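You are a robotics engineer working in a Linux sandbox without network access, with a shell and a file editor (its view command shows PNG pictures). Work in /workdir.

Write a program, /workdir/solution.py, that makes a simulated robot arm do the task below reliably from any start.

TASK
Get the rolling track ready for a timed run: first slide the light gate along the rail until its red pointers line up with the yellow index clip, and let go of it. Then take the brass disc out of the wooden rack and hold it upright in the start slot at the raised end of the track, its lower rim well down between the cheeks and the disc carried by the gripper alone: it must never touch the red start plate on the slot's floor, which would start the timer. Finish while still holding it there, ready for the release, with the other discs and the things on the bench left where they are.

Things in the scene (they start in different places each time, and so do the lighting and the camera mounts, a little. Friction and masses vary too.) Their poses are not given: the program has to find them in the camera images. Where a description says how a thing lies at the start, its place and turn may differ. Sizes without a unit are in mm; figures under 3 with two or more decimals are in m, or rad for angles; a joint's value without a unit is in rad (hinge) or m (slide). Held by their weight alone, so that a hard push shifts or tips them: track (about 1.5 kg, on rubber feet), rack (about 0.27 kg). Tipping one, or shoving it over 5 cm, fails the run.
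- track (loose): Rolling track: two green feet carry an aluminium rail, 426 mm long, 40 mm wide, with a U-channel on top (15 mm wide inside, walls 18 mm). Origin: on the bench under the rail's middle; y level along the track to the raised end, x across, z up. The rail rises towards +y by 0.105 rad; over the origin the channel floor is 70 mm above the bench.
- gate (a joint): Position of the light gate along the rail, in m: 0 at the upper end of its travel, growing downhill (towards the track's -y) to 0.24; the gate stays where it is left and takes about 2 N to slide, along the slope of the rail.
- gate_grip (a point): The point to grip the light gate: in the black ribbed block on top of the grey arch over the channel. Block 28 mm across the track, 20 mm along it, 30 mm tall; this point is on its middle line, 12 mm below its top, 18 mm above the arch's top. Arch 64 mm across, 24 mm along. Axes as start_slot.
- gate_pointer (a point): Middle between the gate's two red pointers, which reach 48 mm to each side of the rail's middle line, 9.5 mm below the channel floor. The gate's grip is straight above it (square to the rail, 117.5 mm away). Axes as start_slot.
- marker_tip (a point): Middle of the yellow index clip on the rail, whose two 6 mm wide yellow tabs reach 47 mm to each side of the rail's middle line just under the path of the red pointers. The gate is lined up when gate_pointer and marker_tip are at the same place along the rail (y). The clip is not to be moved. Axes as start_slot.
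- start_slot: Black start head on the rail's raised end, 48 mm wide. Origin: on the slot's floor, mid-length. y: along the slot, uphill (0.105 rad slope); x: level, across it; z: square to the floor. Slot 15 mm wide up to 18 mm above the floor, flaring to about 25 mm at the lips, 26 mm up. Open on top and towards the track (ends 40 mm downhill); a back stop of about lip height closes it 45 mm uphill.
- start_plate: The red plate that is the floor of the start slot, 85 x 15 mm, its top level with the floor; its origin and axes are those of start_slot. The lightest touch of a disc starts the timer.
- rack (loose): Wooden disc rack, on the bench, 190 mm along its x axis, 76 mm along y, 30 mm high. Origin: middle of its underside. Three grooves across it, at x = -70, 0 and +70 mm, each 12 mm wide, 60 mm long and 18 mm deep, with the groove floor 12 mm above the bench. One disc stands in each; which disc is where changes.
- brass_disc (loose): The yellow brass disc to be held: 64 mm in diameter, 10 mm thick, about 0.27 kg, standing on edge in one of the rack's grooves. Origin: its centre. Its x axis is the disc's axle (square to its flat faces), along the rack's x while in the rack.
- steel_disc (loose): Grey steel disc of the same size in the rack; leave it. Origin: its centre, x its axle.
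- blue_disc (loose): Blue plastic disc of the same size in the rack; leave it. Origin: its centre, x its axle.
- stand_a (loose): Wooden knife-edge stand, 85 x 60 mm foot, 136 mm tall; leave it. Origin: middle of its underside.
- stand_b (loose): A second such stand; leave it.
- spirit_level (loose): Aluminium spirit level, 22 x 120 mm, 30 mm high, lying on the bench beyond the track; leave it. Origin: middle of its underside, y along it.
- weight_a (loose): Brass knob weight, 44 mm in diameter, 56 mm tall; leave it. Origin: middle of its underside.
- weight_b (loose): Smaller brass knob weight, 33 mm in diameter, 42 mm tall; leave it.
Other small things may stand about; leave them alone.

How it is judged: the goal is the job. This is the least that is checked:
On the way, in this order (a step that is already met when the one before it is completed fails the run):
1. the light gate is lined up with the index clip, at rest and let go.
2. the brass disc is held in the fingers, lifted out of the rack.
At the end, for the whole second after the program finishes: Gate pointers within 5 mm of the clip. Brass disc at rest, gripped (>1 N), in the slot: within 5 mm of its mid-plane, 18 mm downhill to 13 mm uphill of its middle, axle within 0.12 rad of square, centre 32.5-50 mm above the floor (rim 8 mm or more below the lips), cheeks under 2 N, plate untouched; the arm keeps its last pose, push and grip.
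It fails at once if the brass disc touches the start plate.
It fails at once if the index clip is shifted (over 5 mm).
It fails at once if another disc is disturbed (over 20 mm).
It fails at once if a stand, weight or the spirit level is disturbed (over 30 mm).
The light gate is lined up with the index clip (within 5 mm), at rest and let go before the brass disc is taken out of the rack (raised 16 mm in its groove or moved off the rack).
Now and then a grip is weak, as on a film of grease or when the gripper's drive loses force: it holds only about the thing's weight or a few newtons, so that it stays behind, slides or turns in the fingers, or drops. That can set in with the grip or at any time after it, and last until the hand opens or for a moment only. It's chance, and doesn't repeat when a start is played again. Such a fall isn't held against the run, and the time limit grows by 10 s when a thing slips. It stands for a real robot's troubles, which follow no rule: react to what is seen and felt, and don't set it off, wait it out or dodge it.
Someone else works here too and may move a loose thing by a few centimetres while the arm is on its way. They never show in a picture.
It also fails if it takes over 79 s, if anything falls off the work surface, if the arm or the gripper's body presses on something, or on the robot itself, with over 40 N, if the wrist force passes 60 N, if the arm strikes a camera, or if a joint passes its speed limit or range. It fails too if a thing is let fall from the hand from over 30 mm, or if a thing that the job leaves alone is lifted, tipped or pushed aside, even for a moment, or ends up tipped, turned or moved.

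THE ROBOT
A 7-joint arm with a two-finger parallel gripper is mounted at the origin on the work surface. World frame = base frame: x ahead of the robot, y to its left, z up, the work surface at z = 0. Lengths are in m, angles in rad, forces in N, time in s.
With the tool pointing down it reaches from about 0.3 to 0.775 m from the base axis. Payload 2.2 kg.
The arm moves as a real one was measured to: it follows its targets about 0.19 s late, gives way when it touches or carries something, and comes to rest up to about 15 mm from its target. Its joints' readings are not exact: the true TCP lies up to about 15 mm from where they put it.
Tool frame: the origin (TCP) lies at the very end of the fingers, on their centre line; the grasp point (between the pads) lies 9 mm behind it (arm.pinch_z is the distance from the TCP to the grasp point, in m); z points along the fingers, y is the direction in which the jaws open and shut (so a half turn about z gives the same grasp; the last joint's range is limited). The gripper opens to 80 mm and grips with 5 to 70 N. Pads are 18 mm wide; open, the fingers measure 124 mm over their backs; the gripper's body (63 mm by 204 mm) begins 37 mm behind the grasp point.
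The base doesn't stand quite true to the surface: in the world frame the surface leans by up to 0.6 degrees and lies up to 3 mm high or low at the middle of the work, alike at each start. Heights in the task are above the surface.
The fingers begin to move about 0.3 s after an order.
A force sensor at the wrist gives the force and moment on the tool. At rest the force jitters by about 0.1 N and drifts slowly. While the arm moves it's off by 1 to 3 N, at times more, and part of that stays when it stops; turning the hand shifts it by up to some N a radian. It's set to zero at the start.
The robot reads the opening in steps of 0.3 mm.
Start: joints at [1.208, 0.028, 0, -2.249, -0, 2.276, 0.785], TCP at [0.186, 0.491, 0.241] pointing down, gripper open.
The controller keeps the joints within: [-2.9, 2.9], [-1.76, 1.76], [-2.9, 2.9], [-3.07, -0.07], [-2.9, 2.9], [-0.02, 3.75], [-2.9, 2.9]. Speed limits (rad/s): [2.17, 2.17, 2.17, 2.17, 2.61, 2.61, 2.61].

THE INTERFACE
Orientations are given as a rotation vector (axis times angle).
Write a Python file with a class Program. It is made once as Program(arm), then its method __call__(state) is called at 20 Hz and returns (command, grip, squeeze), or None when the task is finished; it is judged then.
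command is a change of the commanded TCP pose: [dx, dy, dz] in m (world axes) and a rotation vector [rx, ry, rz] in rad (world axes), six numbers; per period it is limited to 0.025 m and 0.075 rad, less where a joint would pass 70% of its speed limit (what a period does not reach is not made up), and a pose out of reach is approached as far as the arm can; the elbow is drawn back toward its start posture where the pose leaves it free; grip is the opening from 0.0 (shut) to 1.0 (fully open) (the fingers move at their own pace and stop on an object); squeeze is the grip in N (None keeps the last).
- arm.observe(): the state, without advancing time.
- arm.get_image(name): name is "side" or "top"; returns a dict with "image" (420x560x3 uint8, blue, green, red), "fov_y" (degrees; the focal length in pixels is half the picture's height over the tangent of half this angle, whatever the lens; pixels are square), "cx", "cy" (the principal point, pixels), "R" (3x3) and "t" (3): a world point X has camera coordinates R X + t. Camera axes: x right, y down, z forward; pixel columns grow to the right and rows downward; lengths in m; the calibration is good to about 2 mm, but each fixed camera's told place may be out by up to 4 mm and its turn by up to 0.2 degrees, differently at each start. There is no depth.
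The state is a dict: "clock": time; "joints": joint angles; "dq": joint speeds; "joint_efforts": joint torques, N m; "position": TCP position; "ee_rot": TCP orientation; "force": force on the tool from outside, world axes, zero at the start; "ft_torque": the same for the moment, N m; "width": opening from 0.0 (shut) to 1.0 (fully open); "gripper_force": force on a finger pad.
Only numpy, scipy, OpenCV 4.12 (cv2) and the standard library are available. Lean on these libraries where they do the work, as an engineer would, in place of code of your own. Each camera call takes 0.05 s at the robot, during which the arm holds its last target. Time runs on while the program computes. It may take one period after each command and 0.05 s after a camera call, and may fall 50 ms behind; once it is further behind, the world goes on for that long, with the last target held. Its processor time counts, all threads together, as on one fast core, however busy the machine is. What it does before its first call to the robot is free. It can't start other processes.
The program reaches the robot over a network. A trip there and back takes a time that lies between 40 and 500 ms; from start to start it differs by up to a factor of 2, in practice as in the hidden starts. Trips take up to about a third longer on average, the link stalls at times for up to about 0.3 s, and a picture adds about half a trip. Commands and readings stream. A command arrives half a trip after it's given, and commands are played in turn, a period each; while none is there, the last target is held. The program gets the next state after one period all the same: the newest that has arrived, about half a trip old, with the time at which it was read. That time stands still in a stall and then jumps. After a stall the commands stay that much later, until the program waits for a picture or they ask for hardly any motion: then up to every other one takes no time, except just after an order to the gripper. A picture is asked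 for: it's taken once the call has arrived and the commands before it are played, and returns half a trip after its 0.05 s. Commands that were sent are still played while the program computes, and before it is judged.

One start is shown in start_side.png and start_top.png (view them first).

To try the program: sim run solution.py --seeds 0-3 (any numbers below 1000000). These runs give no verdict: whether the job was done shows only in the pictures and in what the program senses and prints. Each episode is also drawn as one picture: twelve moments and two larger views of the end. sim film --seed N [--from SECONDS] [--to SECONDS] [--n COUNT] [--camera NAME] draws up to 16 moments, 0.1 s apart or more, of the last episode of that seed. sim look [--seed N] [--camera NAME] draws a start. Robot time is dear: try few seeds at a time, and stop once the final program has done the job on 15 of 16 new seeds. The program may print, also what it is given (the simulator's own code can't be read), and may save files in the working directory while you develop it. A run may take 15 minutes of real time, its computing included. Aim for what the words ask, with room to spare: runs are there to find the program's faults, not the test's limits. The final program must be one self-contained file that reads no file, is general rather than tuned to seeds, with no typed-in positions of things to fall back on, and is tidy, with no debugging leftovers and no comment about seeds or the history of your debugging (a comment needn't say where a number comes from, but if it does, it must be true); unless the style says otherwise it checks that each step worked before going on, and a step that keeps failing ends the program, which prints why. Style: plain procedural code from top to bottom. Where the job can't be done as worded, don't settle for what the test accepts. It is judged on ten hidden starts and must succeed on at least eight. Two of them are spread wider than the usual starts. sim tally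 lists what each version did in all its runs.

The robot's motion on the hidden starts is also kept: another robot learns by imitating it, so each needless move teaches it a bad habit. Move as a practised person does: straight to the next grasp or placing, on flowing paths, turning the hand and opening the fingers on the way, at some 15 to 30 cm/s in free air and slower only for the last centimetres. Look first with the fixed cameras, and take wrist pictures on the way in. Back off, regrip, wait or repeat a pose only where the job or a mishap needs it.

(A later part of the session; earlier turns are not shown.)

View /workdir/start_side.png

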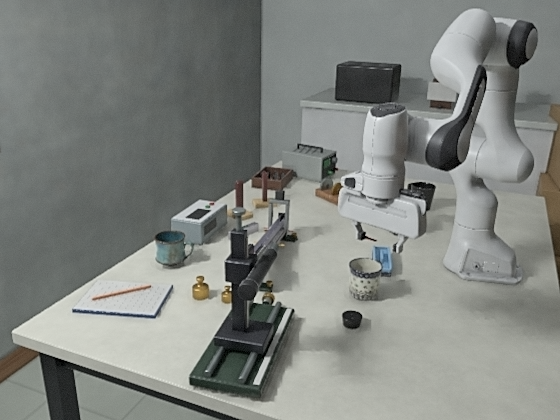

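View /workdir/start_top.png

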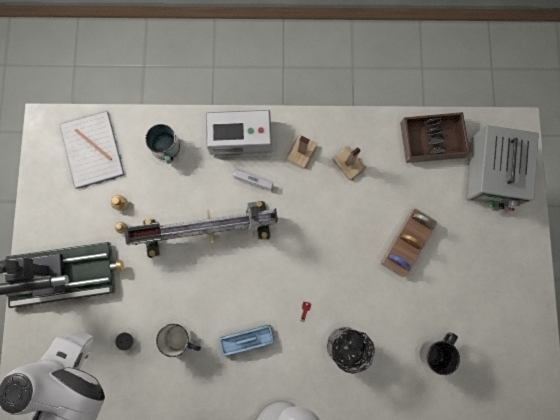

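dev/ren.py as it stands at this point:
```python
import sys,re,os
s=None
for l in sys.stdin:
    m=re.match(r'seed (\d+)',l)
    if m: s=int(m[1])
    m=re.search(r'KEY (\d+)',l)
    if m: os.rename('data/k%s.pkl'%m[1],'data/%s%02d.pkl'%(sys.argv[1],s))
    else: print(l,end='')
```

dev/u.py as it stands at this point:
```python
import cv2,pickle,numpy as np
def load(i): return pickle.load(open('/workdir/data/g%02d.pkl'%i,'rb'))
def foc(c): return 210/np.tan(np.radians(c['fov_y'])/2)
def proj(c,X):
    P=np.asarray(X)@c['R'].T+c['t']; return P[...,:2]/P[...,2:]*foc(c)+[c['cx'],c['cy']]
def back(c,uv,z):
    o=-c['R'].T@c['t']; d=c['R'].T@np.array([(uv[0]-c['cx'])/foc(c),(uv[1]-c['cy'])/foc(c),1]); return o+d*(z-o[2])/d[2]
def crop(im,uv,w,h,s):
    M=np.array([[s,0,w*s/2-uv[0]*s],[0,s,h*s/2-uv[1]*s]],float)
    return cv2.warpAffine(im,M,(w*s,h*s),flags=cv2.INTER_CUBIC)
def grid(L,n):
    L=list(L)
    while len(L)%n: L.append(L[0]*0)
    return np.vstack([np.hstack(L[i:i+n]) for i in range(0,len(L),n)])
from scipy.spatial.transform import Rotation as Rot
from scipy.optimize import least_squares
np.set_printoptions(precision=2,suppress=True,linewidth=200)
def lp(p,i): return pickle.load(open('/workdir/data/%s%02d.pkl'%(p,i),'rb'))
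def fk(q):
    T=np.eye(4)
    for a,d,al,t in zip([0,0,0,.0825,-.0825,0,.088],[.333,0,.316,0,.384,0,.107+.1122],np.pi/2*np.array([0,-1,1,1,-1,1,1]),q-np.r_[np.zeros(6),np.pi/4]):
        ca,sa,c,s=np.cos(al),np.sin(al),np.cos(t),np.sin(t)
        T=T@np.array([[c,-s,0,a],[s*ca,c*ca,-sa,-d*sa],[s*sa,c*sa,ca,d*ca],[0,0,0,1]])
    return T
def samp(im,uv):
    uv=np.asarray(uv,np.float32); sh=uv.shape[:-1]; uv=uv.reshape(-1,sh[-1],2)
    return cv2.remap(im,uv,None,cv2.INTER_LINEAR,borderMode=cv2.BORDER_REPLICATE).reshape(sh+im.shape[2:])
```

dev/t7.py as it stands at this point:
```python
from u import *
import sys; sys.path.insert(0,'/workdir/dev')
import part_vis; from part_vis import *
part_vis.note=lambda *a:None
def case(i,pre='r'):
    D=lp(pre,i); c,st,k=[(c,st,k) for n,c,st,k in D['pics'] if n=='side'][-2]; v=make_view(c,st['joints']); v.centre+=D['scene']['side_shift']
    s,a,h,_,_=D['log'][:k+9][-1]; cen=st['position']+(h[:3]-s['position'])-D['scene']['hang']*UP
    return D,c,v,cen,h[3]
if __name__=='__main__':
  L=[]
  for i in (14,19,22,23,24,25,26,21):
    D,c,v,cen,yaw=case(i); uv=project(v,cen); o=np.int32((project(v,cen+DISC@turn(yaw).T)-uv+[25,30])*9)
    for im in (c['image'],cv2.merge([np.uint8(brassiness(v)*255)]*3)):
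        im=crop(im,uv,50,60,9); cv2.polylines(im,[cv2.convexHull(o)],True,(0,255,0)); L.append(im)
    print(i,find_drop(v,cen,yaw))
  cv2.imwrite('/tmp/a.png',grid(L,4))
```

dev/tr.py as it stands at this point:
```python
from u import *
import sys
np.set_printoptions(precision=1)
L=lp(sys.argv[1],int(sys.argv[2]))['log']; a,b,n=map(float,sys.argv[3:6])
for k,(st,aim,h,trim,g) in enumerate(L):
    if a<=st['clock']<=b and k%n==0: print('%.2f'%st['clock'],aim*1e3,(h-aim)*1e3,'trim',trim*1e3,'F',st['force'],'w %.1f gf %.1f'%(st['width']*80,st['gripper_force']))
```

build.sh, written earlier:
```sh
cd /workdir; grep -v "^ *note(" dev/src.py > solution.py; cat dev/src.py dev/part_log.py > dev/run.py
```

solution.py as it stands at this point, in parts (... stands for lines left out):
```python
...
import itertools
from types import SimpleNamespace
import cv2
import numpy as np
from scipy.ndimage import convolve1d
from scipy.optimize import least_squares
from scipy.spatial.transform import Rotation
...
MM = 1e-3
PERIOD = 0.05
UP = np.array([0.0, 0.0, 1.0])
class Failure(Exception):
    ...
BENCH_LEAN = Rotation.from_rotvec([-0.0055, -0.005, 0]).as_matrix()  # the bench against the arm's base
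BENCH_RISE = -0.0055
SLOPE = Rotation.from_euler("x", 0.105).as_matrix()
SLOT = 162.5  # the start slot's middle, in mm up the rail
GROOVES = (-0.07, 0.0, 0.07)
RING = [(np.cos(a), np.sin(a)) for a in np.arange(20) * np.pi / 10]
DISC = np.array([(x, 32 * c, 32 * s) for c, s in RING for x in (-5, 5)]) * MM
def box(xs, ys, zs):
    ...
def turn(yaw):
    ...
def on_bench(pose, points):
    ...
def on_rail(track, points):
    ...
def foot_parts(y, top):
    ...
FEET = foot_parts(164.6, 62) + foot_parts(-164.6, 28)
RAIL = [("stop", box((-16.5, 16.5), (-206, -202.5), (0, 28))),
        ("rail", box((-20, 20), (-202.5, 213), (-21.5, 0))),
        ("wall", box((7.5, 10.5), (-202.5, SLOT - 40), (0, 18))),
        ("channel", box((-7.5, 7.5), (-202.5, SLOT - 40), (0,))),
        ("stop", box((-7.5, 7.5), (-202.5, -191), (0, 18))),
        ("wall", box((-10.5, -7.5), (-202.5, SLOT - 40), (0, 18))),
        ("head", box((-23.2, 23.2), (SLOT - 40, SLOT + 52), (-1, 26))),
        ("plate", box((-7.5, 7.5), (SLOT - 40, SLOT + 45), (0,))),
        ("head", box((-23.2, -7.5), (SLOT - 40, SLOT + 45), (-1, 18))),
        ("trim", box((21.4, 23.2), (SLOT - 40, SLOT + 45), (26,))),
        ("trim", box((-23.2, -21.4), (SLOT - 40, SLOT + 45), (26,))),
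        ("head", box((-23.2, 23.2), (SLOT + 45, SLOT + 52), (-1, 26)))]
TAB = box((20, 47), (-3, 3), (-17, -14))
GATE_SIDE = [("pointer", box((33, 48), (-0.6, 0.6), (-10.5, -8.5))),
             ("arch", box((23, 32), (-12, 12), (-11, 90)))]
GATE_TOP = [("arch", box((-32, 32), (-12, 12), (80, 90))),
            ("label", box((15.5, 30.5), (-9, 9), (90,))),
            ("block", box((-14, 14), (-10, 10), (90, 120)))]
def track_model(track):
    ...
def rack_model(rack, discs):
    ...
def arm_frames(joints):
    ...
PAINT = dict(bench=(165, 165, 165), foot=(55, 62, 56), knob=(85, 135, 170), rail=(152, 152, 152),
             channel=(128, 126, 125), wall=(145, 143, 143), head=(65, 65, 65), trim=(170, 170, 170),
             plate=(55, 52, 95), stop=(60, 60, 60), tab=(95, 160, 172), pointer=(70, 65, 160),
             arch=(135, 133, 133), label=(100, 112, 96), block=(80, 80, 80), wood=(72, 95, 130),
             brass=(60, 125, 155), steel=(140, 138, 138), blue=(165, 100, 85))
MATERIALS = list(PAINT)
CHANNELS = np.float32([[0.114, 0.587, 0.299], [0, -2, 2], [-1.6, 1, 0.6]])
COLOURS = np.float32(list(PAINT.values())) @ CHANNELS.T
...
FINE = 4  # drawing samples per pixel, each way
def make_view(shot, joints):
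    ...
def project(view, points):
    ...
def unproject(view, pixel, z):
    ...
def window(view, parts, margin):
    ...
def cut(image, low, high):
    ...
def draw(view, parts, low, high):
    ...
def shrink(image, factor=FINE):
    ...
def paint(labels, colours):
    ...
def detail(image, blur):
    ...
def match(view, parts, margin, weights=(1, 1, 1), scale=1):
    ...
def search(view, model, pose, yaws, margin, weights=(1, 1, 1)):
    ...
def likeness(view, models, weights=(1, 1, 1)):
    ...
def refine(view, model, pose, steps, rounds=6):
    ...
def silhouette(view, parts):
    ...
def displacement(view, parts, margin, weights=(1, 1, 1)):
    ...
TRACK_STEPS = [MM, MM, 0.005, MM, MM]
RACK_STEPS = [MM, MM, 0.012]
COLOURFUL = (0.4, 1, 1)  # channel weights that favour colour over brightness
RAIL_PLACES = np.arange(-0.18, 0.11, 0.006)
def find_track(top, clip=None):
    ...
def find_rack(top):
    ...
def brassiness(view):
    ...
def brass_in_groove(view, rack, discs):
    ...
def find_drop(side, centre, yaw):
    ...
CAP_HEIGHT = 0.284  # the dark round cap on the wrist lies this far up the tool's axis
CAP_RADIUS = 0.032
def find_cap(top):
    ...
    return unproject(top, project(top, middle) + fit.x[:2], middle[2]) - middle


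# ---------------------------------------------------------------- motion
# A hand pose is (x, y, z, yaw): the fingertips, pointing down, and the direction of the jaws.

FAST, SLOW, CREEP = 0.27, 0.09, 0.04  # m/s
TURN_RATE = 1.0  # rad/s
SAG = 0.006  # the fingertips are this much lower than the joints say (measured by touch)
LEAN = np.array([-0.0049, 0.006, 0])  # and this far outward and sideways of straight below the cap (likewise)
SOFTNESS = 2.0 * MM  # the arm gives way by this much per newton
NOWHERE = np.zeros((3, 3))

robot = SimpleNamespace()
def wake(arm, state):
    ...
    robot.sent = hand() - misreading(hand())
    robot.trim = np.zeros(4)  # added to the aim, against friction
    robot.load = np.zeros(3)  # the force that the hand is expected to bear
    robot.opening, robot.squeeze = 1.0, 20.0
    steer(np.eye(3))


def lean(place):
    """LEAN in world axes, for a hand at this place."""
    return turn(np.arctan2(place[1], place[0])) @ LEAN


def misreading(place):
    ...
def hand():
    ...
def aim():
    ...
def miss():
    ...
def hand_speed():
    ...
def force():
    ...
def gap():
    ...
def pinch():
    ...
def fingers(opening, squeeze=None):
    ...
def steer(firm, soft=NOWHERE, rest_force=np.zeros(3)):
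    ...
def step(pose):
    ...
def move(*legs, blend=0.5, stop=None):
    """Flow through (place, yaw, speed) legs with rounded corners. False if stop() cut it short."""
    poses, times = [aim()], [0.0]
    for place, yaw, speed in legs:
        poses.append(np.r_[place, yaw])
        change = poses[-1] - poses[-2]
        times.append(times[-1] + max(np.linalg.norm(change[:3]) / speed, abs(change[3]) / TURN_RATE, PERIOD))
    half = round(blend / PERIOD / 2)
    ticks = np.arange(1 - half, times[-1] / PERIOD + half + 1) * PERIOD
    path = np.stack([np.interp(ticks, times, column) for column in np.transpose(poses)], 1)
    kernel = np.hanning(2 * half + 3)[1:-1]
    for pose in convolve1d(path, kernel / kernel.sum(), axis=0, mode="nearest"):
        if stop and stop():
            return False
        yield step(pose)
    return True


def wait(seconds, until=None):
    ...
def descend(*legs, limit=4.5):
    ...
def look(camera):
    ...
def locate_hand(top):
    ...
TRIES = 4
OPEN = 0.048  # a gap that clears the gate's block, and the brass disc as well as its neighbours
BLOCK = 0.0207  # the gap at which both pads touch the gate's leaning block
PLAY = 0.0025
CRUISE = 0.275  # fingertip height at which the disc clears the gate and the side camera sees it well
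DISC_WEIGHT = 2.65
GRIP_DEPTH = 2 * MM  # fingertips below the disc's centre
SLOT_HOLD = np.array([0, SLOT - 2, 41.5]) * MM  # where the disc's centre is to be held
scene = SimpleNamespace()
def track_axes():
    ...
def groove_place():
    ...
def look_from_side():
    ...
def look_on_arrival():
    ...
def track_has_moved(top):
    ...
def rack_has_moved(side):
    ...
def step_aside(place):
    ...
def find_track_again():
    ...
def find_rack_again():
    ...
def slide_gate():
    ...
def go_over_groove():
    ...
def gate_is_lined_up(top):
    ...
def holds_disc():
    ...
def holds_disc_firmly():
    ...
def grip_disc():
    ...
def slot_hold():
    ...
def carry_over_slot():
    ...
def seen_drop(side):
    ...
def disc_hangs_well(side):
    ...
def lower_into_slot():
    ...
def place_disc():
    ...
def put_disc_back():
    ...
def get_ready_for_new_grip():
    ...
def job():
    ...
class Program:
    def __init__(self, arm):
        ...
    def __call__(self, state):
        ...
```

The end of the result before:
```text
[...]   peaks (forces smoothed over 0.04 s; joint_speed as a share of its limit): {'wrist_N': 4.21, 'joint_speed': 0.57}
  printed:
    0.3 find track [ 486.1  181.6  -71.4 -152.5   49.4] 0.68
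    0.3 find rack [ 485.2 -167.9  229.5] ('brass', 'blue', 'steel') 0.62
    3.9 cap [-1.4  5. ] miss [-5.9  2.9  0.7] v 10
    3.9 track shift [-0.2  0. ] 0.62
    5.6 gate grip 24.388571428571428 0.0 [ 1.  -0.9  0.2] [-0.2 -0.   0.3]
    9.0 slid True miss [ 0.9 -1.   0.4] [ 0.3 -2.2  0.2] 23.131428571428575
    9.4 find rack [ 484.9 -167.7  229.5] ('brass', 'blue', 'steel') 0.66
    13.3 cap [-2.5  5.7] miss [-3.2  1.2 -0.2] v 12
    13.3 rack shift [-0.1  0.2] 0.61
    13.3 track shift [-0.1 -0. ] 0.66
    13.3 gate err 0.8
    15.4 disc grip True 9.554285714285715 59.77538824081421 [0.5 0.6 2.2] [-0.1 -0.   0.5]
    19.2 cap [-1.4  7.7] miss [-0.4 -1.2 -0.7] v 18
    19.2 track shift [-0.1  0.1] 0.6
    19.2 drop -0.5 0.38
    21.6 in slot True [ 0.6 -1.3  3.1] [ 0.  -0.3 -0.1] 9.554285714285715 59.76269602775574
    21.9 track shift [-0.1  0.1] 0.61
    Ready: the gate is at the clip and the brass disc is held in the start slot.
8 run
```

```bash
cd /workdir; python3 - <<'E'
s=open('dev/src.py').read()
s=s.replace("TURN_RATE = 1.0  # rad/s","TURN_RATE = 1.3  # rad/s, of the last joint")
s=s.replace("""        change = poses[-1] - poses[-2]
        times.append(times[-1] + max(np.linalg.norm(change[:3]) / speed, abs(change[3]) / TURN_RATE, PERIOD))
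""","""        change = poses[-1] - poses[-2]
        twist = change[3] - azimuth(poses[-1]) + azimuth(poses[-2])
        times.append(times[-1] + max(np.linalg.norm(change[:3]) / speed, abs(twist) / TURN_RATE, PERIOD))
""")
s=s.replace("def lean(place):","def azimuth(place):\n    return np.arctan2(place[1], place[0])\n\n\ndef lean(place):").replace("turn(np.arctan2(place[1], place[0])) @ LEAN","turn(azimuth(place)) @ LEAN")
open('dev/src.py','w').write(s)
E
sh dev/build.sh
cat > dev/part_fault.py <<'E'

_L=Program
_g,_o,_s=grip_disc,go_over_groove,slide_gate
F=SimpleNamespace(z=None,done=False,t=None)
def grip_disc():
    r=yield from _g()
    if F.z is None: F.z=robot.states[-1]['position'][2]
    if FAULT=='track2' and not F.done: F.done=True; scene.track[:3]+=[.02,-.025,.06]
    return r
def go_over_groove():
    if FAULT=='rack' and not F.done: F.done=True; scene.rack[:3]+=[.01,-.025,.1]
    return (yield from _o())
def slide_gate():
    if FAULT=='track' and not F.done: F.done=True; scene.track[:3]+=[-.02,.025,-.08]
    return (yield from _s())
class Program:
    def __init__(s,arm): s.p=_L(arm)
    def __call__(s,st):
        rise=dict(behind=.03,small=.000,large=.006).get(FAULT)
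        act=rise is not None and F.z is not None and not F.done
        if act:
            if F.t is None: F.t=st['clock']
            if st['position'][2]-F.z>rise+.0005 or (FAULT=='small' and st['clock']-F.t>.15): F.done=True; F.t=st['clock']
        if rise is not None and F.t is not None and st['clock']-F.t<1.2: st=dict(st,gripper_force=60.)
        if FAULT=='weak' and F.z is not None and not F.done and st['position'][2]>.2:
            F.t=1
        if FAULT=='weak' and F.t and not F.done:
            st=dict(st,gripper_force=min(st['gripper_force'],4.)); F.done=st['width']>.2
        r=s.p(st)
        if act and r is not None: r=(r[0],.0118/.08,r[2])
        return r
E
i=40; for f in behind small large weak rack track track2; do (cat dev/run.py; echo "FAULT='$f'"; cat dev/part_fault.py) > dev/f_$f.py; echo "=== $f"; sim run dev/f_$f.py --seeds $i | python3 dev/ren.py f | grep -v -e "cap " -e "1 run"; i=$((i+1)); done
```

```text
=== behind
seed 40: ran (28.89 s, 0.67 s of it while the program computed)
  peaks (forces smoothed over 0.04 s; joint_speed as a share of its limit): {'wrist_N': 4.26, 'joint_speed': 0.52}
  printed:
    0.4 find track [ 539.9   34.5 -176.4 -114.3   -0.6] 0.72
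    0.4 find rack [ 439.  -405.3 -309.9] ('blue', 'steel', 'brass') 0.68
    4.4 track shift [0.1 0. ] 0.69
    6.2 gate grip 24.13714285714286 0.0 [-0.8  0.9 -0.6] [0.  0.1 0.1]
    8.6 slid True miss [-0.6 -1.1 -1.3] [ 0.5 -1.9 -1.2] 23.131428571428575
    8.8 find rack [ 439.  -405.4 -308.7] ('blue', 'steel', 'brass') 0.69
    12.6 rack shift [1.  0.1] 0.69
    12.6 track shift [0. 0.] 0.73
    12.6 gate err -0.5
    14.7 disc grip True 9.554285714285715 59.275951981544495 [0.7 0.2 2.6] [-1.7  0.4  0.8]
    16.2 RECOVER [ 521.8 -403.4  211.1 -286.3] 7.040000000000001 60.0
    18.2 rack shift [ 0.3 -0.1] 0.68
    18.2 brass 0.71
    20.3 disc grip True 9.554285714285715 59.79680120944977 [0.6 0.2 2.6] [ 0.3 -0.1  0.3]
    24.6 track shift [-0.1 -0.1] 0.69
    24.6 drop 0.0 0.49
    26.9 in slot True [ 0.4 -1.1  2.9] [ 0.1 -0.3  0.2] 9.554285714285715 59.99888241291046
    27.1 track shift [-0.1 -0.1] 0.7
    Ready: the gate is at the clip and the brass disc is held in the start slot.
seed 40 drawn, picture: /workdir/pics/film_61_40.png
=== small
seed 41: ran (23.61 s, 0.63 s of it while the program computed)
  peaks (forces smoothed over 0.04 s; joint_speed as a share of its limit): {'wrist_N': 4.35, 'joint_speed': 0.5}
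  printed:
    0.4 find track [ 647.3   28.3  129.5 -131.6  -25.3] 0.7
    0.4 find rack [ 501.6 -352.1  261.7] ('blue', 'brass', 'steel') 0.62
    4.7 track shift [-0.1  0. ] 0.74
    6.5 gate grip 23.885714285714286 0.0 [-1.7 -0.1  0.6] [0.  0.4 0.4]
    8.9 slid True miss [ 2.  -1.1 -1.8] [-0.8 -2.2  0.7] 23.131428571428575
    9.2 find rack [ 501.6 -351.6  261.2] ('blue', 'brass', 'steel') 0.69
    13.1 rack shift [ 0.1 -0.4] 0.61
    13.1 track shift [ 0. -0.] 0.73
    13.1 gate err 0.6
    15.2 disc grip True 9.554285714285715 59.05363976955414 [0.2 1.3 3.1] [-0.4 -0.   0.7]
    19.2 track shift [-0.   0.1] 0.64
    19.2 drop 9.5 0.28
    19.4 drop 8.0 0.27
    21.6 in slot True [ 0.2 -1.8  2.1] [-0.  -0.  -0.1] 9.554285714285715 59.220778942108154
    21.9 track shift [-0.   0.1] 0.71
    Ready: the gate is at the clip and the brass disc is held in the start slot.
seed 41 drawn, picture: /workdir/pics/film_62_41.png
=== large
seed 42: ran (21.17 s, 0.81 s of it while the program computed)
  peaks (forces smoothed over 0.04 s; joint_speed as a share of its limit): {'wrist_N': 4.17, 'joint_speed': 0.5}
  printed:
    0.3 find track [ 462.4  172.4   78.7 -114.3  -47.3] 0.66
    0.3 find rack [ 533.1 -381.7 -199.8] ('brass', 'blue', 'steel') 0.51
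    3.7 track shift [-0.2  0. ] 0.7
    5.4 gate grip 24.13714285714286 0.9056738464278169 [ 0.5 -0.4  0.4] [-0.3  0.7  0.7]
    7.5 slid True miss [ 0.4 -1.1 -0.2] [ 1.4 -2.   0.1] 23.131428571428575
    7.9 find rack [ 533.1 -381.7 -200.3] ('brass', 'blue', 'steel') 0.51
    11.6 rack shift [-0.7 -0.1] 0.51
    11.6 track shift [-0.  0.] 0.68
    11.6 gate err -0.3
    13.6 disc grip True 9.554285714285715 59.08133268356323 [0.1 0.  2.4] [-1.1  0.3  1.1]
    14.9 RECOVER [ 474.7 -369.7  175.1 -186.9] 7.040000000000001 60.0
    16.7 rack shift [-1.1 -0.4] 0.46
    16.7 brass -0.03
    16.7 AGAIN rack
    19.4 find rack [ 535.8 -382.  -193.9] ('brass', 'blue', 'steel') 0.47
    19.4 brass 0.02
    Stopped: the brass disc slipped from the fingers and no longer stands in the rack
seed 42 drawn, picture: /workdir/pics/film_63_42.png
=== weak
seed 43: ran (32.24 s, 0.72 s of it while the program computed)
  peaks (forces smoothed over 0.04 s; joint_speed as a share of its limit): {'wrist_N': 9.56, 'joint_speed': 0.41}
  printed:
    0.3 find track [ 545.9  101.5  135.8 -156.5   -7.1] 0.71
    0.3 find rack [ 467.2 -444.9 -421.6] ('brass', 'blue', 'steel') 0.69
    4.5 track shift [-0.1  0.1] 0.68
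    6.3 gate grip 24.640000000000004 0.0 [-1.5  0.4 -0.2] [-0.2 -0.2  0.2]
    9.1 slid True miss [ 3.1 -1.2 -2.9] [-1.9 -2.3  1.1] 23.131428571428575
    9.3 find rack [ 467.3 -444.5 -422.8] ('brass', 'blue', 'steel') 0.68
    13.3 rack shift [ 0.2 -0. ] 0.64
    13.3 track shift [0.1 0. ] 0.68
    13.3 gate err -0.0
    15.4 disc grip True 9.554285714285715 59.12804067134857 [0.5 0.4 2.7] [-0.4  0.5  1.2]
    17.1 RECOVER [ 428.1 -363.8  207.2 -344.6] 9.554285714285715 4.0
    17.1 PUT BACK
    19.8 rack shift [-0.8 -0.4] 0.56
    19.8 drop -2.5 0.55
    21.5 stood [-1.6  2.  17.7]
    23.5 disc grip True 9.554285714285715 59.313949942588806 [ 3.8 -2.3  2.5] [-0.3  0.2  0.2]
    28.1 track shift [ 0.1 -0.1] 0.63
    28.1 drop -8.0 0.31
    30.3 in slot True [ 0.7 -1.2  3.3] [ 0.   0.1 -0.1] 9.554285714285715 59.99927580356598
    30.5 track shift [ 0.1 -0.1] 0.65
    Ready: the gate is at the clip and the brass disc is held in the start slot.
seed 43 drawn, picture: /workdir/pics/film_64_43.png
=== rack
seed 44: ran (29.43 s, 0.73 s of it while the program computed)
  peaks (forces smoothed over 0.04 s; joint_speed as a share of its limit): {'wrist_N': 4.7, 'joint_speed': 0.5}
  printed:
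    0.3 find track [ 563.4   61.3  187.3 -148.7   42.9] 0.66
    0.3 find rack [ 548.6 -318.6 -194.5] ('blue', 'brass', 'steel') 0.64
    4.5 track shift [-0.   0.1] 0.64
    6.2 gate grip 24.13714285714286 0.0 [-1.   0.4 -0.9] [-0.  -0.4  1. ]
    9.7 slid True miss [ 2.3 -1.1 -3.3] [-0.9 -2.7  0.6] 23.131428571428575
    9.9 find rack [ 548.6 -318.2 -194.4] ('blue', 'brass', 'steel') 0.67
    13.5 rack shift [0.2 2.2] 0.57
    13.5 AGAIN rack
    16.2 find rack [ 548.4 -318.6 -194.2] ('blue', 'brass', 'steel') 0.63
    19.0 rack shift [-0.5 -0.1] 0.61
    19.0 track shift [ 0. -0.] 0.66
    19.0 gate err -0.5
    21.4 disc grip True 9.554285714285715 59.33192253112793 [0.6 0.  2.4] [-1.8  0.   1.1]
    25.3 track shift [-0.  -0.1] 0.63
    25.3 drop -3.5 0.24
    27.6 in slot True [ 0.3 -0.9  2.3] [ 0.  -0.5 -0.1] 9.554285714285715 59.3380469083786
    27.8 track shift [-0.1  0.1] 0.63
    Ready: the gate is at the clip and the brass disc is held in the start slot.
seed 44 drawn, picture: /workdir/pics/film_65_44.png
=== track
seed 45: ran (31.77 s, 1.08 s of it while the program computed)
  peaks (forces smoothed over 0.04 s; joint_speed as a share of its limit): {'wrist_N': 4.08, 'joint_speed': 0.52}
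  printed:
    0.5 find track [517.9  70.1 125.8 -94.5 -18.4] 0.73
    0.5 find rack [ 502.  -339.6  280.2] ('blue', 'steel', 'brass') 0.63
    4.3 track shift [ 9.2 -2.1] 0.63
    4.3 AGAIN track
    5.9 find track [517.6  70.  124.7 -93.5 -18.4] 0.72
    8.1 track shift [-0.1 -0. ] 0.75
    9.9 gate grip 24.13714285714286 0.5263416188245174 [0.7 0.1 0.7] [-0.3  1.1  0.6]
    12.5 slid True miss [ 3.5 -1.  -1.3] [-1.5 -2.2  1.7] 23.131428571428575
    12.8 find rack [ 502.1 -339.7  278.5] ('blue', 'steel', 'brass') 0.62
    16.6 rack shift [-0.1 -0.7] 0.59
    16.6 track shift [ 0. -0.] 0.73
    16.6 gate err -0.5
    18.8 disc grip True 9.554285714285715 59.49429452419281 [0.1 0.  2.7] [-0.7 -0.1  0.6]
    19.1 RECOVER [ 569.3 -320.5   43.9  276.5] 9.805714285714288 5.23915708065033
    19.1 PUT BACK
    21.8 stood [1.8 0.9 5.5]
    23.4 disc grip True 9.554285714285715 59.308034777641296 [-0.4  0.3 -2.6] [-0.2  0.3 -0. ]
    27.4 track shift [ 0.1 -0. ] 0.7
    27.4 drop -3.5 0.28
    29.7 in slot True [ 0.3 -0.5  3.4] [ 0.1 -0.2 -0.3] 9.554285714285715 59.29089903831482
    30.0 track shift [ 0.1 -0.1] 0.71
    Ready: the gate is at the clip and the brass disc is held in the start slot.
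seed 45 drawn, picture: /workdir/pics/film_66_45.png
=== track2
seed 46: ran (32.05 s, 1.0 s of it while the program computed)
  peaks (forces smoothed over 0.04 s; joint_speed as a share of its limit): {'wrist_N': 3.89, 'joint_speed': 0.53}
  printed:
    0.3 find track [ 511.1  -21.5   47.  -150.    48.8] 0.66
    0.3 find rack [ 540.4 -416.1  124.4] ('brass', 'steel', 'blue') 0.55
    4.6 track shift [-0. -0.] 0.66
    6.3 gate grip 24.13714285714286 0.9038091746333521 [-0.5  0.8 -0.5] [-0.5  1.1  0.6]
    9.7 slid True miss [ 2.4 -1.1 -3.2] [-2.2 -2.1  0.2] 23.131428571428575
    9.9 find rack [ 540.2 -415.9  121.5] ('brass', 'steel', 'blue') 0.61
    13.8 rack shift [-0.  -0.5] 0.47
    13.8 track shift [ 0. -0.] 0.69
    13.8 gate err -0.7
    15.8 disc grip True 9.554285714285715 59.51909959316254 [ 0.2 -0.   2.7] [-0.8 -0.   1.6]
    16.1 RECOVER [ 471.1 -424.3   44.1  115.7] 9.805714285714288 6.867396533489227
    16.1 PUT BACK
    18.9 stood [ 1.3 -0.2  5.8]
    20.5 disc grip True 9.554285714285715 59.42180871963501 [-0.2  0.6 -2.6] [ 0.6 -0.4  0.5]
    24.3 track shift [-8.  10.2] 0.62
    24.3 AGAIN track
    25.9 find track [511.3 -21.7  46.7  47.5  48.8] 0.69
    28.0 track shift [ 0. -0.] 0.65
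    28.0 drop -4.5 0.27
    30.2 in slot True [-0.  -0.3  3.6] [-0.1  0.1  0.2] 9.554285714285715 55.60644865036011
    30.4 track shift [-0.1  0. ] 0.67
    Ready: the gate is at the clip and the brass disc is held in the start slot.
seed 46 drawn, picture: /workdir/pics/film_67_46.png
```

```bash
cd /workdir; cat > dev/t7.py <<'E'
from u import *
import sys; sys.path.insert(0,'/workdir')
from solution import *
def case(pre,i):
    D=lp(pre,i); P=[(c,st,k) for n,c,st,k in D['pics'] if n=='side']; c,st,k=P[-2]; v=make_view(c,st['joints']); v.centre+=D['scene']['side_shift']
    s,a,h,_,_=D['log'][:k+9][-1]; hang=D['scene']['hang']-{22:.0015,41:.008}.get(i,0); cen=st['position']+(h[:3]-s['position'])-hang*UP
    return D,c,v,cen,h[3],make_view(P[0][0],P[0][1]['joints'])
CASES=[('s',i) for i in (22,23,24,28,29,30,31,32)]+[('f',i) for i in (40,41,43,44,45,46)]
if __name__=='__main__':
  L=[]
  for pre,i in CASES[:1]+CASES[3:]:
    D,c,v,cen,yaw,v0=case(pre,i); uv=project(v,cen); o=np.int32((project(v,cen+DISC@turn(yaw).T)-uv+[20,22])*8)
    for im in (c['image'],cv2.merge([np.uint8(brassiness(v)*255)]*3)):
        im=crop(im,uv,40,44,8); cv2.polylines(im,[cv2.convexHull(o)],True,(0,255,0)); L.append(im)
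    print(i,find_drop(v,cen,yaw))
  cv2.imwrite('/tmp/a.png',grid(L,6))
  L=[]
  D=lp('f',42); c=[c for n,c,st,k in D['pics'] if n=='top'][-1]; L.append(crop(c['image'],proj(c,[*D['scene']['rack'][:2],0]),120,120,5))
  c=[c for n,c,st,k in D['pics'] if n=='side'][-1]; L.append(crop(c['image'],proj(c,[*D['scene']['rack'][:2],0]),120,120,5)); cv2.imwrite('/tmp/b.png',grid(L,2))
E
python3 dev/t7.py; python3 dev/tr.py f 43 20.5 24.6 3 | cut -c1-170;  python3 dev/tr.py f 45 18.6 20.4 1 | cut -c1-170
```

View /tmp/a.png

View /tmp/b.png

```text
22 0.0015
28 0.002
29 -0.0025
30 -0.0005
31 -0.003
32 -0.0005
40 0.0
41 0.0075
43 -0.008
44 -0.0035
45 -0.0035
46 -0.0045000000000000005
20.51 [ 403.6 -415.2   74.7 -422.8] [-0.2  0.4 37.   0.2] trim [ 1.5 -1.7 -0.1  1.5] F [ 0.  -0.1 -2.5] w 9.6 gf 4.0
20.66 [ 403.7 -415.2   65.3 -422.8] [-0.5  0.7 31.   0.6] trim [ 1.5 -1.8 -0.1  1.5] F [-0.1 -0.3 -2.7] w 9.6 gf 4.0
20.81 [ 403.7 -415.2   59.1 -422.8] [-1.   1.1 23.1  1. ] trim [ 1.6 -2.  -0.1  1.4] F [-0.3  0.2 -1.9] w 9.6 gf 4.0
20.96 [ 403.7 -415.2   53.1 -422.8] [-1.6  1.8 18.   1.2] trim [ 1.8 -2.2 -0.1  1.3] F [ 0.4 -0.3 -2.6] w 9.6 gf 4.0
21.11 [ 403.7 -415.2   47.2 -422.8] [-2.   2.3 16.9  1.3] trim [ 2.  -2.4 -0.1  1.2] F [-0.2 -0.5 -2.4] w 9.6 gf 4.0
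21.14 [ 403.7 -415.2   43.8 -422.8] [-2.1  2.4 19.2  1.3] trim [ 2.3 -2.7 -0.1  1.1] F [-0.3 -0.6 -2.1] w 9.6 gf 4.0
21.41 [ 403.7 -415.2   43.5 -422.8] [-1.6  2.  17.7  1. ] trim [ 2.5 -3.  -0.1  1. ] F [-1.2  0.7  2.5] w 9.6 gf 4.0
21.57 [ 403.7 -415.2   43.5 -422.8] [-1.6  2.  17.6  0.8] trim [ 2.7 -3.2 -0.5  0.9] F [-1.5  1.1  4.1] w 9.6 gf 4.0
21.71 [ 403.7 -415.2   43.5 -422.8] [-1.4  1.8 17.5  0.7] trim [ 2.9 -3.4 -1.   0.8] F [-1.9  1.4  5.8] w 9.6 gf 4.0
21.87 [ 403.7 -415.2   43.5 -422.8] [-1.4  1.8 17.5  0.5] trim [ 3.  -3.7 -1.4  0.8] F [-1.5  1.6  6.3] w 9.6 gf 4.0
22.01 [ 403.7 -415.2   43.5 -422.8] [-1.1  1.5 17.4  0.3] trim [ 3.2 -3.9 -1.9  0.7] F [-2.4  2.1  9.3] w 9.6 gf 4.0
22.16 [ 403.7 -415.2   43.5 -422.8] [-0.6  1.2 15.4  0.4] trim [ 3.3 -4.  -2.4  0.7] F [ 0.1 -0.3  0.8] w 14.3 gf 0.2
22.32 [ 403.6 -415.2   43.1 -422.8] [-0.   1.2  6.8  1. ] trim [ 3.3 -4.2 -2.9  0.6] F [ 0.2 -0.3  0.3] w 23.4 gf 0.3
22.46 [ 403.3 -415.5   41.2 -422.8] [1.4 0.8 4.7 1.5] trim [ 3.3 -4.3 -3.3  0.5] F [ 0.9 -0.5  0.3] w 23.9 gf 0.4
22.61 [ 403.2 -415.5   40.8 -422.8] [2.4 0.1 4.6 1.6] trim [ 3.  -4.3 -3.5  0.4] F [ 0.8 -0.3  0.3] w 23.9 gf 0.4
22.77 [ 403.2 -415.5   40.8 -422.8] [ 2.5 -0.1  4.4  1.3] trim [ 2.8 -4.2 -3.7  0.2] F [ 1.1 -0.2  0.5] w 23.9 gf 0.4
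22.91 [ 403.2 -415.5   40.8 -422.8] [ 2.7 -0.4  4.   1. ] trim [ 2.5 -4.1 -3.9  0.1] F [ 1.3 -0.3  0.6] w 24.1 gf 0.5
23.07 [ 403.2 -415.5   40.8 -422.8] [ 2.8 -0.9  2.9  0.4] trim [ 2.2 -4.  -4.1  0.1] F [ 1.2 -0.4  0.6] w 24.1 gf 0.5
23.22 [ 403.2 -415.5   40.8 -422.8] [ 2.9 -1.2  2.4 -0. ] trim [ 1.9 -3.9 -4.4  0.1] F [ 1.3 -0.1  0.6] w 24.1 gf 0.5
23.37 [ 403.2 -415.5   40.8 -422.8] [ 4.4 -2.2  3.4  0.4] trim [ 1.5 -3.7 -4.7  0.1] F [0.3 0.7 3.7] w 14.1 gf 12.3
23.52 [ 403.2 -415.5   41.1 -422.8] [ 3.  -2.   0.3 -1. ] trim [ 1.  -3.4 -5.   0.1] F [ 1.7 -1.1 -2.1] w 9.6 gf 59.3
23.67 [ 403.2 -415.5   44.8 -422.8] [ 1.8 -1.  -7.1 -1.4] trim [ 0.8 -3.2 -4.8  0.2] F [ 0.2 -0.3 -2.2] w 9.8 gf 21.4
23.81 [ 403.2 -415.5   55.7 -422.8] [  1.6  -0.7 -19.1  -1.4] trim [ 0.6 -3.1 -4.3  0.4] F [-0.  -0.  -0.2] w 9.8 gf 19.4
23.93 [ 403.2 -415.5   78.  -422.8] [  1.6  -0.8 -41.4  -1.5] trim [ 0.4 -3.  -3.8  0.5] F [ 0.   0.1 -0.6] w 9.8 gf 19.4
24.11 [ 403.2 -415.5  112.7 -422.8] [  1.6  -1.  -75.7  -1.9] trim [ 0.2 -2.9 -3.3  0.6] F [-0.1  0.  -2.1] w 9.8 gf 19.4
24.27 [ 403.3 -415.1  152.4 -422.3] [   2.2   -3.1 -112.2   -3.5] trim [-0.  -2.7 -2.9  0.9] F [-0.6 -0.1 -3.2] w 9.6 gf 60.0
24.42 [ 404.8 -406.8  186.2 -413.7] [   2.1  -13.6 -135.   -13.4] trim [-0.4 -2.3 -2.8  1.2] F [-1.   0.6 -3.9] w 9.6 gf 60.0
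24.57 [ 409.4 -381.4  205.9 -387.1] [  -0.6  -41.  -129.6  -40.6] trim [-0.3 -1.8 -2.2  1. ] F [ 0.1 -0.1 -3. ] w 9.6 gf 60.0
18.63 [ 569.2 -320.2   41.1  278.5] [ 0.2  0.2  2.9 -3.4] trim [ 4.5 -3.1 -1.8  5.9] F [0.  0.1 0.1] w 20.9 gf 0.0
18.69 [ 569.2 -320.2   41.1  278.5] [ 0.1  0.2  2.8 -3.3] trim [ 4.5 -3.1 -1.9  6. ] F [ 0.2 -0.  -0. ] w 15.1 gf 0.0
18.74 [ 569.2 -320.2   41.1  278.5] [ 0.1  0.2  2.7 -3.2] trim [ 4.5 -3.1 -2.   6.1] F [-1.6 -0.7  1.4] w 10.1 gf 12.9
18.79 [ 569.2 -320.2   41.2  278.5] [ 0.1  0.   2.6 -3. ] trim [ 4.5 -3.1 -2.1  6.2] F [-0.6  0.3  0.4] w 9.6 gf 59.5
18.84 [ 569.2 -320.2   41.4  278.5] [ 0.1  0.   2.4 -3.1] trim [ 4.5 -3.1 -2.2  6.3] F [-0.6  0.4  0.8] w 9.6 gf 59.5
18.89 [ 569.2 -320.2   42.   278.5] [ 0.1  0.   1.8 -3.1] trim [ 4.5 -3.1 -2.3  6.4] F [-0.6  0.2  0.7] w 9.6 gf 59.5
18.94 [ 569.2 -320.2   43.2  278.5] [ 0.1  0.   0.6 -2.9] trim [ 4.5 -3.1 -2.3  6.5] F [-2.  -0.3  1.2] w 9.6 gf 45.0
18.99 [ 569.2 -320.2   45.1  278.5] [-0.  -0.1 -1.3 -2.3] trim [ 4.5 -3.1 -2.3  6.6] F [-0.7  0.   0.8] w 9.8 gf 8.6
19.05 [ 569.2 -320.2   47.7  278.5] [ 0.  -0.2 -3.9 -2.1] trim [ 4.5 -3.1 -2.3  6.6] F [-0.8  0.1 -0.3] w 9.8 gf 5.4
19.09 [ 569.2 -320.2   47.9  278.5] [ 0.1 -0.3 -4.  -2. ] trim [ 4.5 -3.1 -2.3  6.7] F [-0.9  0.1  0. ] w 9.8 gf 5.2
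19.14 [ 569.2 -320.2   48.6  278.5] [ 0.1 -0.4 -4.7 -1.9] trim [ 4.5 -3.  -2.3  6.7] F [-0.9  0.1 -0.2] w 9.8 gf 5.2
19.19 [ 569.2 -320.2   50.3  278.5] [ 0.2 -0.5 -6.3 -1.8] trim [ 4.5 -3.  -2.3  6.8] F [-1.1  0.  -0.3] w 9.8 gf 5.2
19.23 [ 569.2 -320.2   53.1  278.5] [ 0.2 -0.7 -9.  -1.8] trim [ 4.5 -3.  -2.3  6.9] F [-1.5  0.3 -0.2] w 9.8 gf 5.2
19.29 [ 569.2 -320.2   56.8  278.5] [  0.4  -1.  -12.4  -1.8] trim [ 4.5 -2.9 -2.3  6.9] F [-1.9  0.1 -0.3] w 9.8 gf 5.2
19.34 [ 569.2 -320.2   60.7  278.5] [  0.6  -1.4 -15.9  -1.9] trim [ 4.4 -2.9 -2.3  7. ] F [-2.   0.1 -0.3] w 10.1 gf 5.2
19.39 [ 569.2 -320.2   63.7  278.5] [  0.7  -1.9 -18.7  -2. ] trim [ 4.4 -2.8 -2.3  7. ] F [-2.1  0.1 -0.5] w 10.1 gf 5.2
19.44 [ 569.2 -320.2   65.2  278.5] [  0.8  -2.3 -19.9  -2.1] trim [ 4.4 -2.7 -2.3  7.1] F [-2.3  0.  -0.5] w 10.1 gf 5.2
19.49 [ 569.3 -320.2   65.2  278.5] [  1.   -2.7 -19.3  -2.2] trim [ 4.3 -2.6 -2.3  7.2] F [-2.1 -0.3 -0.9] w 10.1 gf 5.2
19.54 [ 569.3 -320.2   64.   278.5] [  1.2  -3.1 -17.2  -2.2] trim [ 4.3 -2.5 -2.3  7.2] F [-2.3  0.  -1. ] w 10.1 gf 5.2
19.59 [ 569.3 -320.2   62.1  278.5] [  1.7  -3.6 -13.7  -2.3] trim [ 4.2 -2.4 -2.3  7.3] F [-2.3 -0.3 -1.2] w 10.1 gf 5.2
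19.64 [ 569.3 -320.2   60.1  278.5] [ 2.5 -4.1 -9.4 -2.4] trim [ 4.1 -2.2 -2.3  7.4] F [-1.8 -0.3 -0.5] w 10.1 gf 5.2
19.69 [ 569.3 -320.2   58.1  278.5] [ 3.3 -4.6 -4.6 -2.4] trim [ 4.  -2.  -2.3  7.4] F [-1.7 -0.1 -0. ] w 10.1 gf 5.2
19.73 [ 569.3 -320.2   56.1  278.5] [ 3.8 -4.8 -0.2 -2.5] trim [ 3.8 -1.9 -2.3  7.5] F [-2.4 -0.5  0.3] w 10.1 gf 5.2
19.78 [ 569.3 -320.2   54.1  278.5] [ 4.3 -5.1  4.5 -2.5] trim [ 3.6 -1.7 -2.3  7.6] F [-1.9 -0.3  0.5] w 10.1 gf 5.2
19.84 [ 569.3 -320.2   52.1  278.5] [ 4.8 -5.3  8.7 -2.5] trim [ 3.5 -1.6 -2.3  7.7] F [-2.   0.1 -0. ] w 10.1 gf 5.2
19.89 [ 569.3 -320.2   50.1  278.5] [ 5.  -5.4 11.6 -2.5] trim [ 3.3 -1.4 -2.3  7.7] F [-1.5 -0.1  0.1] w 10.1 gf 5.2
19.94 [ 569.3 -320.2   48.2  278.5] [ 5.1 -5.4 13.6 -2.4] trim [ 3.2 -1.2 -2.3  7.8] F [-1.8 -0.6  0.2] w 10.1 gf 5.2
19.98 [ 569.3 -320.2   46.5  278.5] [ 5.  -5.4 15.3 -2.4] trim [ 3.  -1.1 -2.3  7.9] F [-1.7 -0.4  0.4] w 10.1 gf 5.2
20.04 [ 569.3 -320.2   45.1  278.5] [ 4.9 -5.2 16.4 -2.4] trim [ 2.8 -0.9 -2.3  7.9] F [-1.5 -0.4  0.8] w 10.1 gf 5.2
20.09 [ 569.3 -320.2   44.3  278.5] [ 4.7 -4.9 16.9 -2.2] trim [ 2.7 -0.8 -2.3  8. ] F [-1.3 -0.   0.7] w 10.1 gf 5.2
20.14 [ 569.3 -320.2   43.9  278.5] [ 4.4 -4.5 16.7 -1.8] trim [ 2.5 -0.6 -2.3  8.1] F [-1.1 -0.1  0.7] w 10.1 gf 5.2
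20.19 [ 569.3 -320.2   43.8  278.5] [ 4.  -3.9 15.7 -1.6] trim [ 2.4 -0.4 -2.3  8.1] F [-1.2  0.3  0.7] w 10.1 gf 5.2
20.24 [ 569.3 -320.2   43.8  278.5] [ 3.5 -3.4 14.3 -1.3] trim [ 2.2 -0.3 -2.3  8.2] F [-1.6 -0.3  1. ] w 10.1 gf 5.2
20.29 [ 569.3 -320.2   43.8  278.5] [ 3.  -2.9 12.6 -1.1] trim [ 2.1 -0.2 -2.3  8.2] F [-0.4 -0.1  0.4] w 9.8 gf 5.2
20.34 [ 569.3 -320.2   43.8  278.5] [ 2.7 -2.  11.  -0.4] trim [ 2.  -0.1 -2.3  8.2] F [0.4 0.2 0.6] w 9.8 gf 5.2
20.39 [ 569.3 -320.2   43.8  278.5] [ 2.6 -1.   9.6  0.6] trim [ 1.9 -0.1 -2.3  8.2] F [-0.1  0.4  0.3] w 9.8 gf 5.2
```

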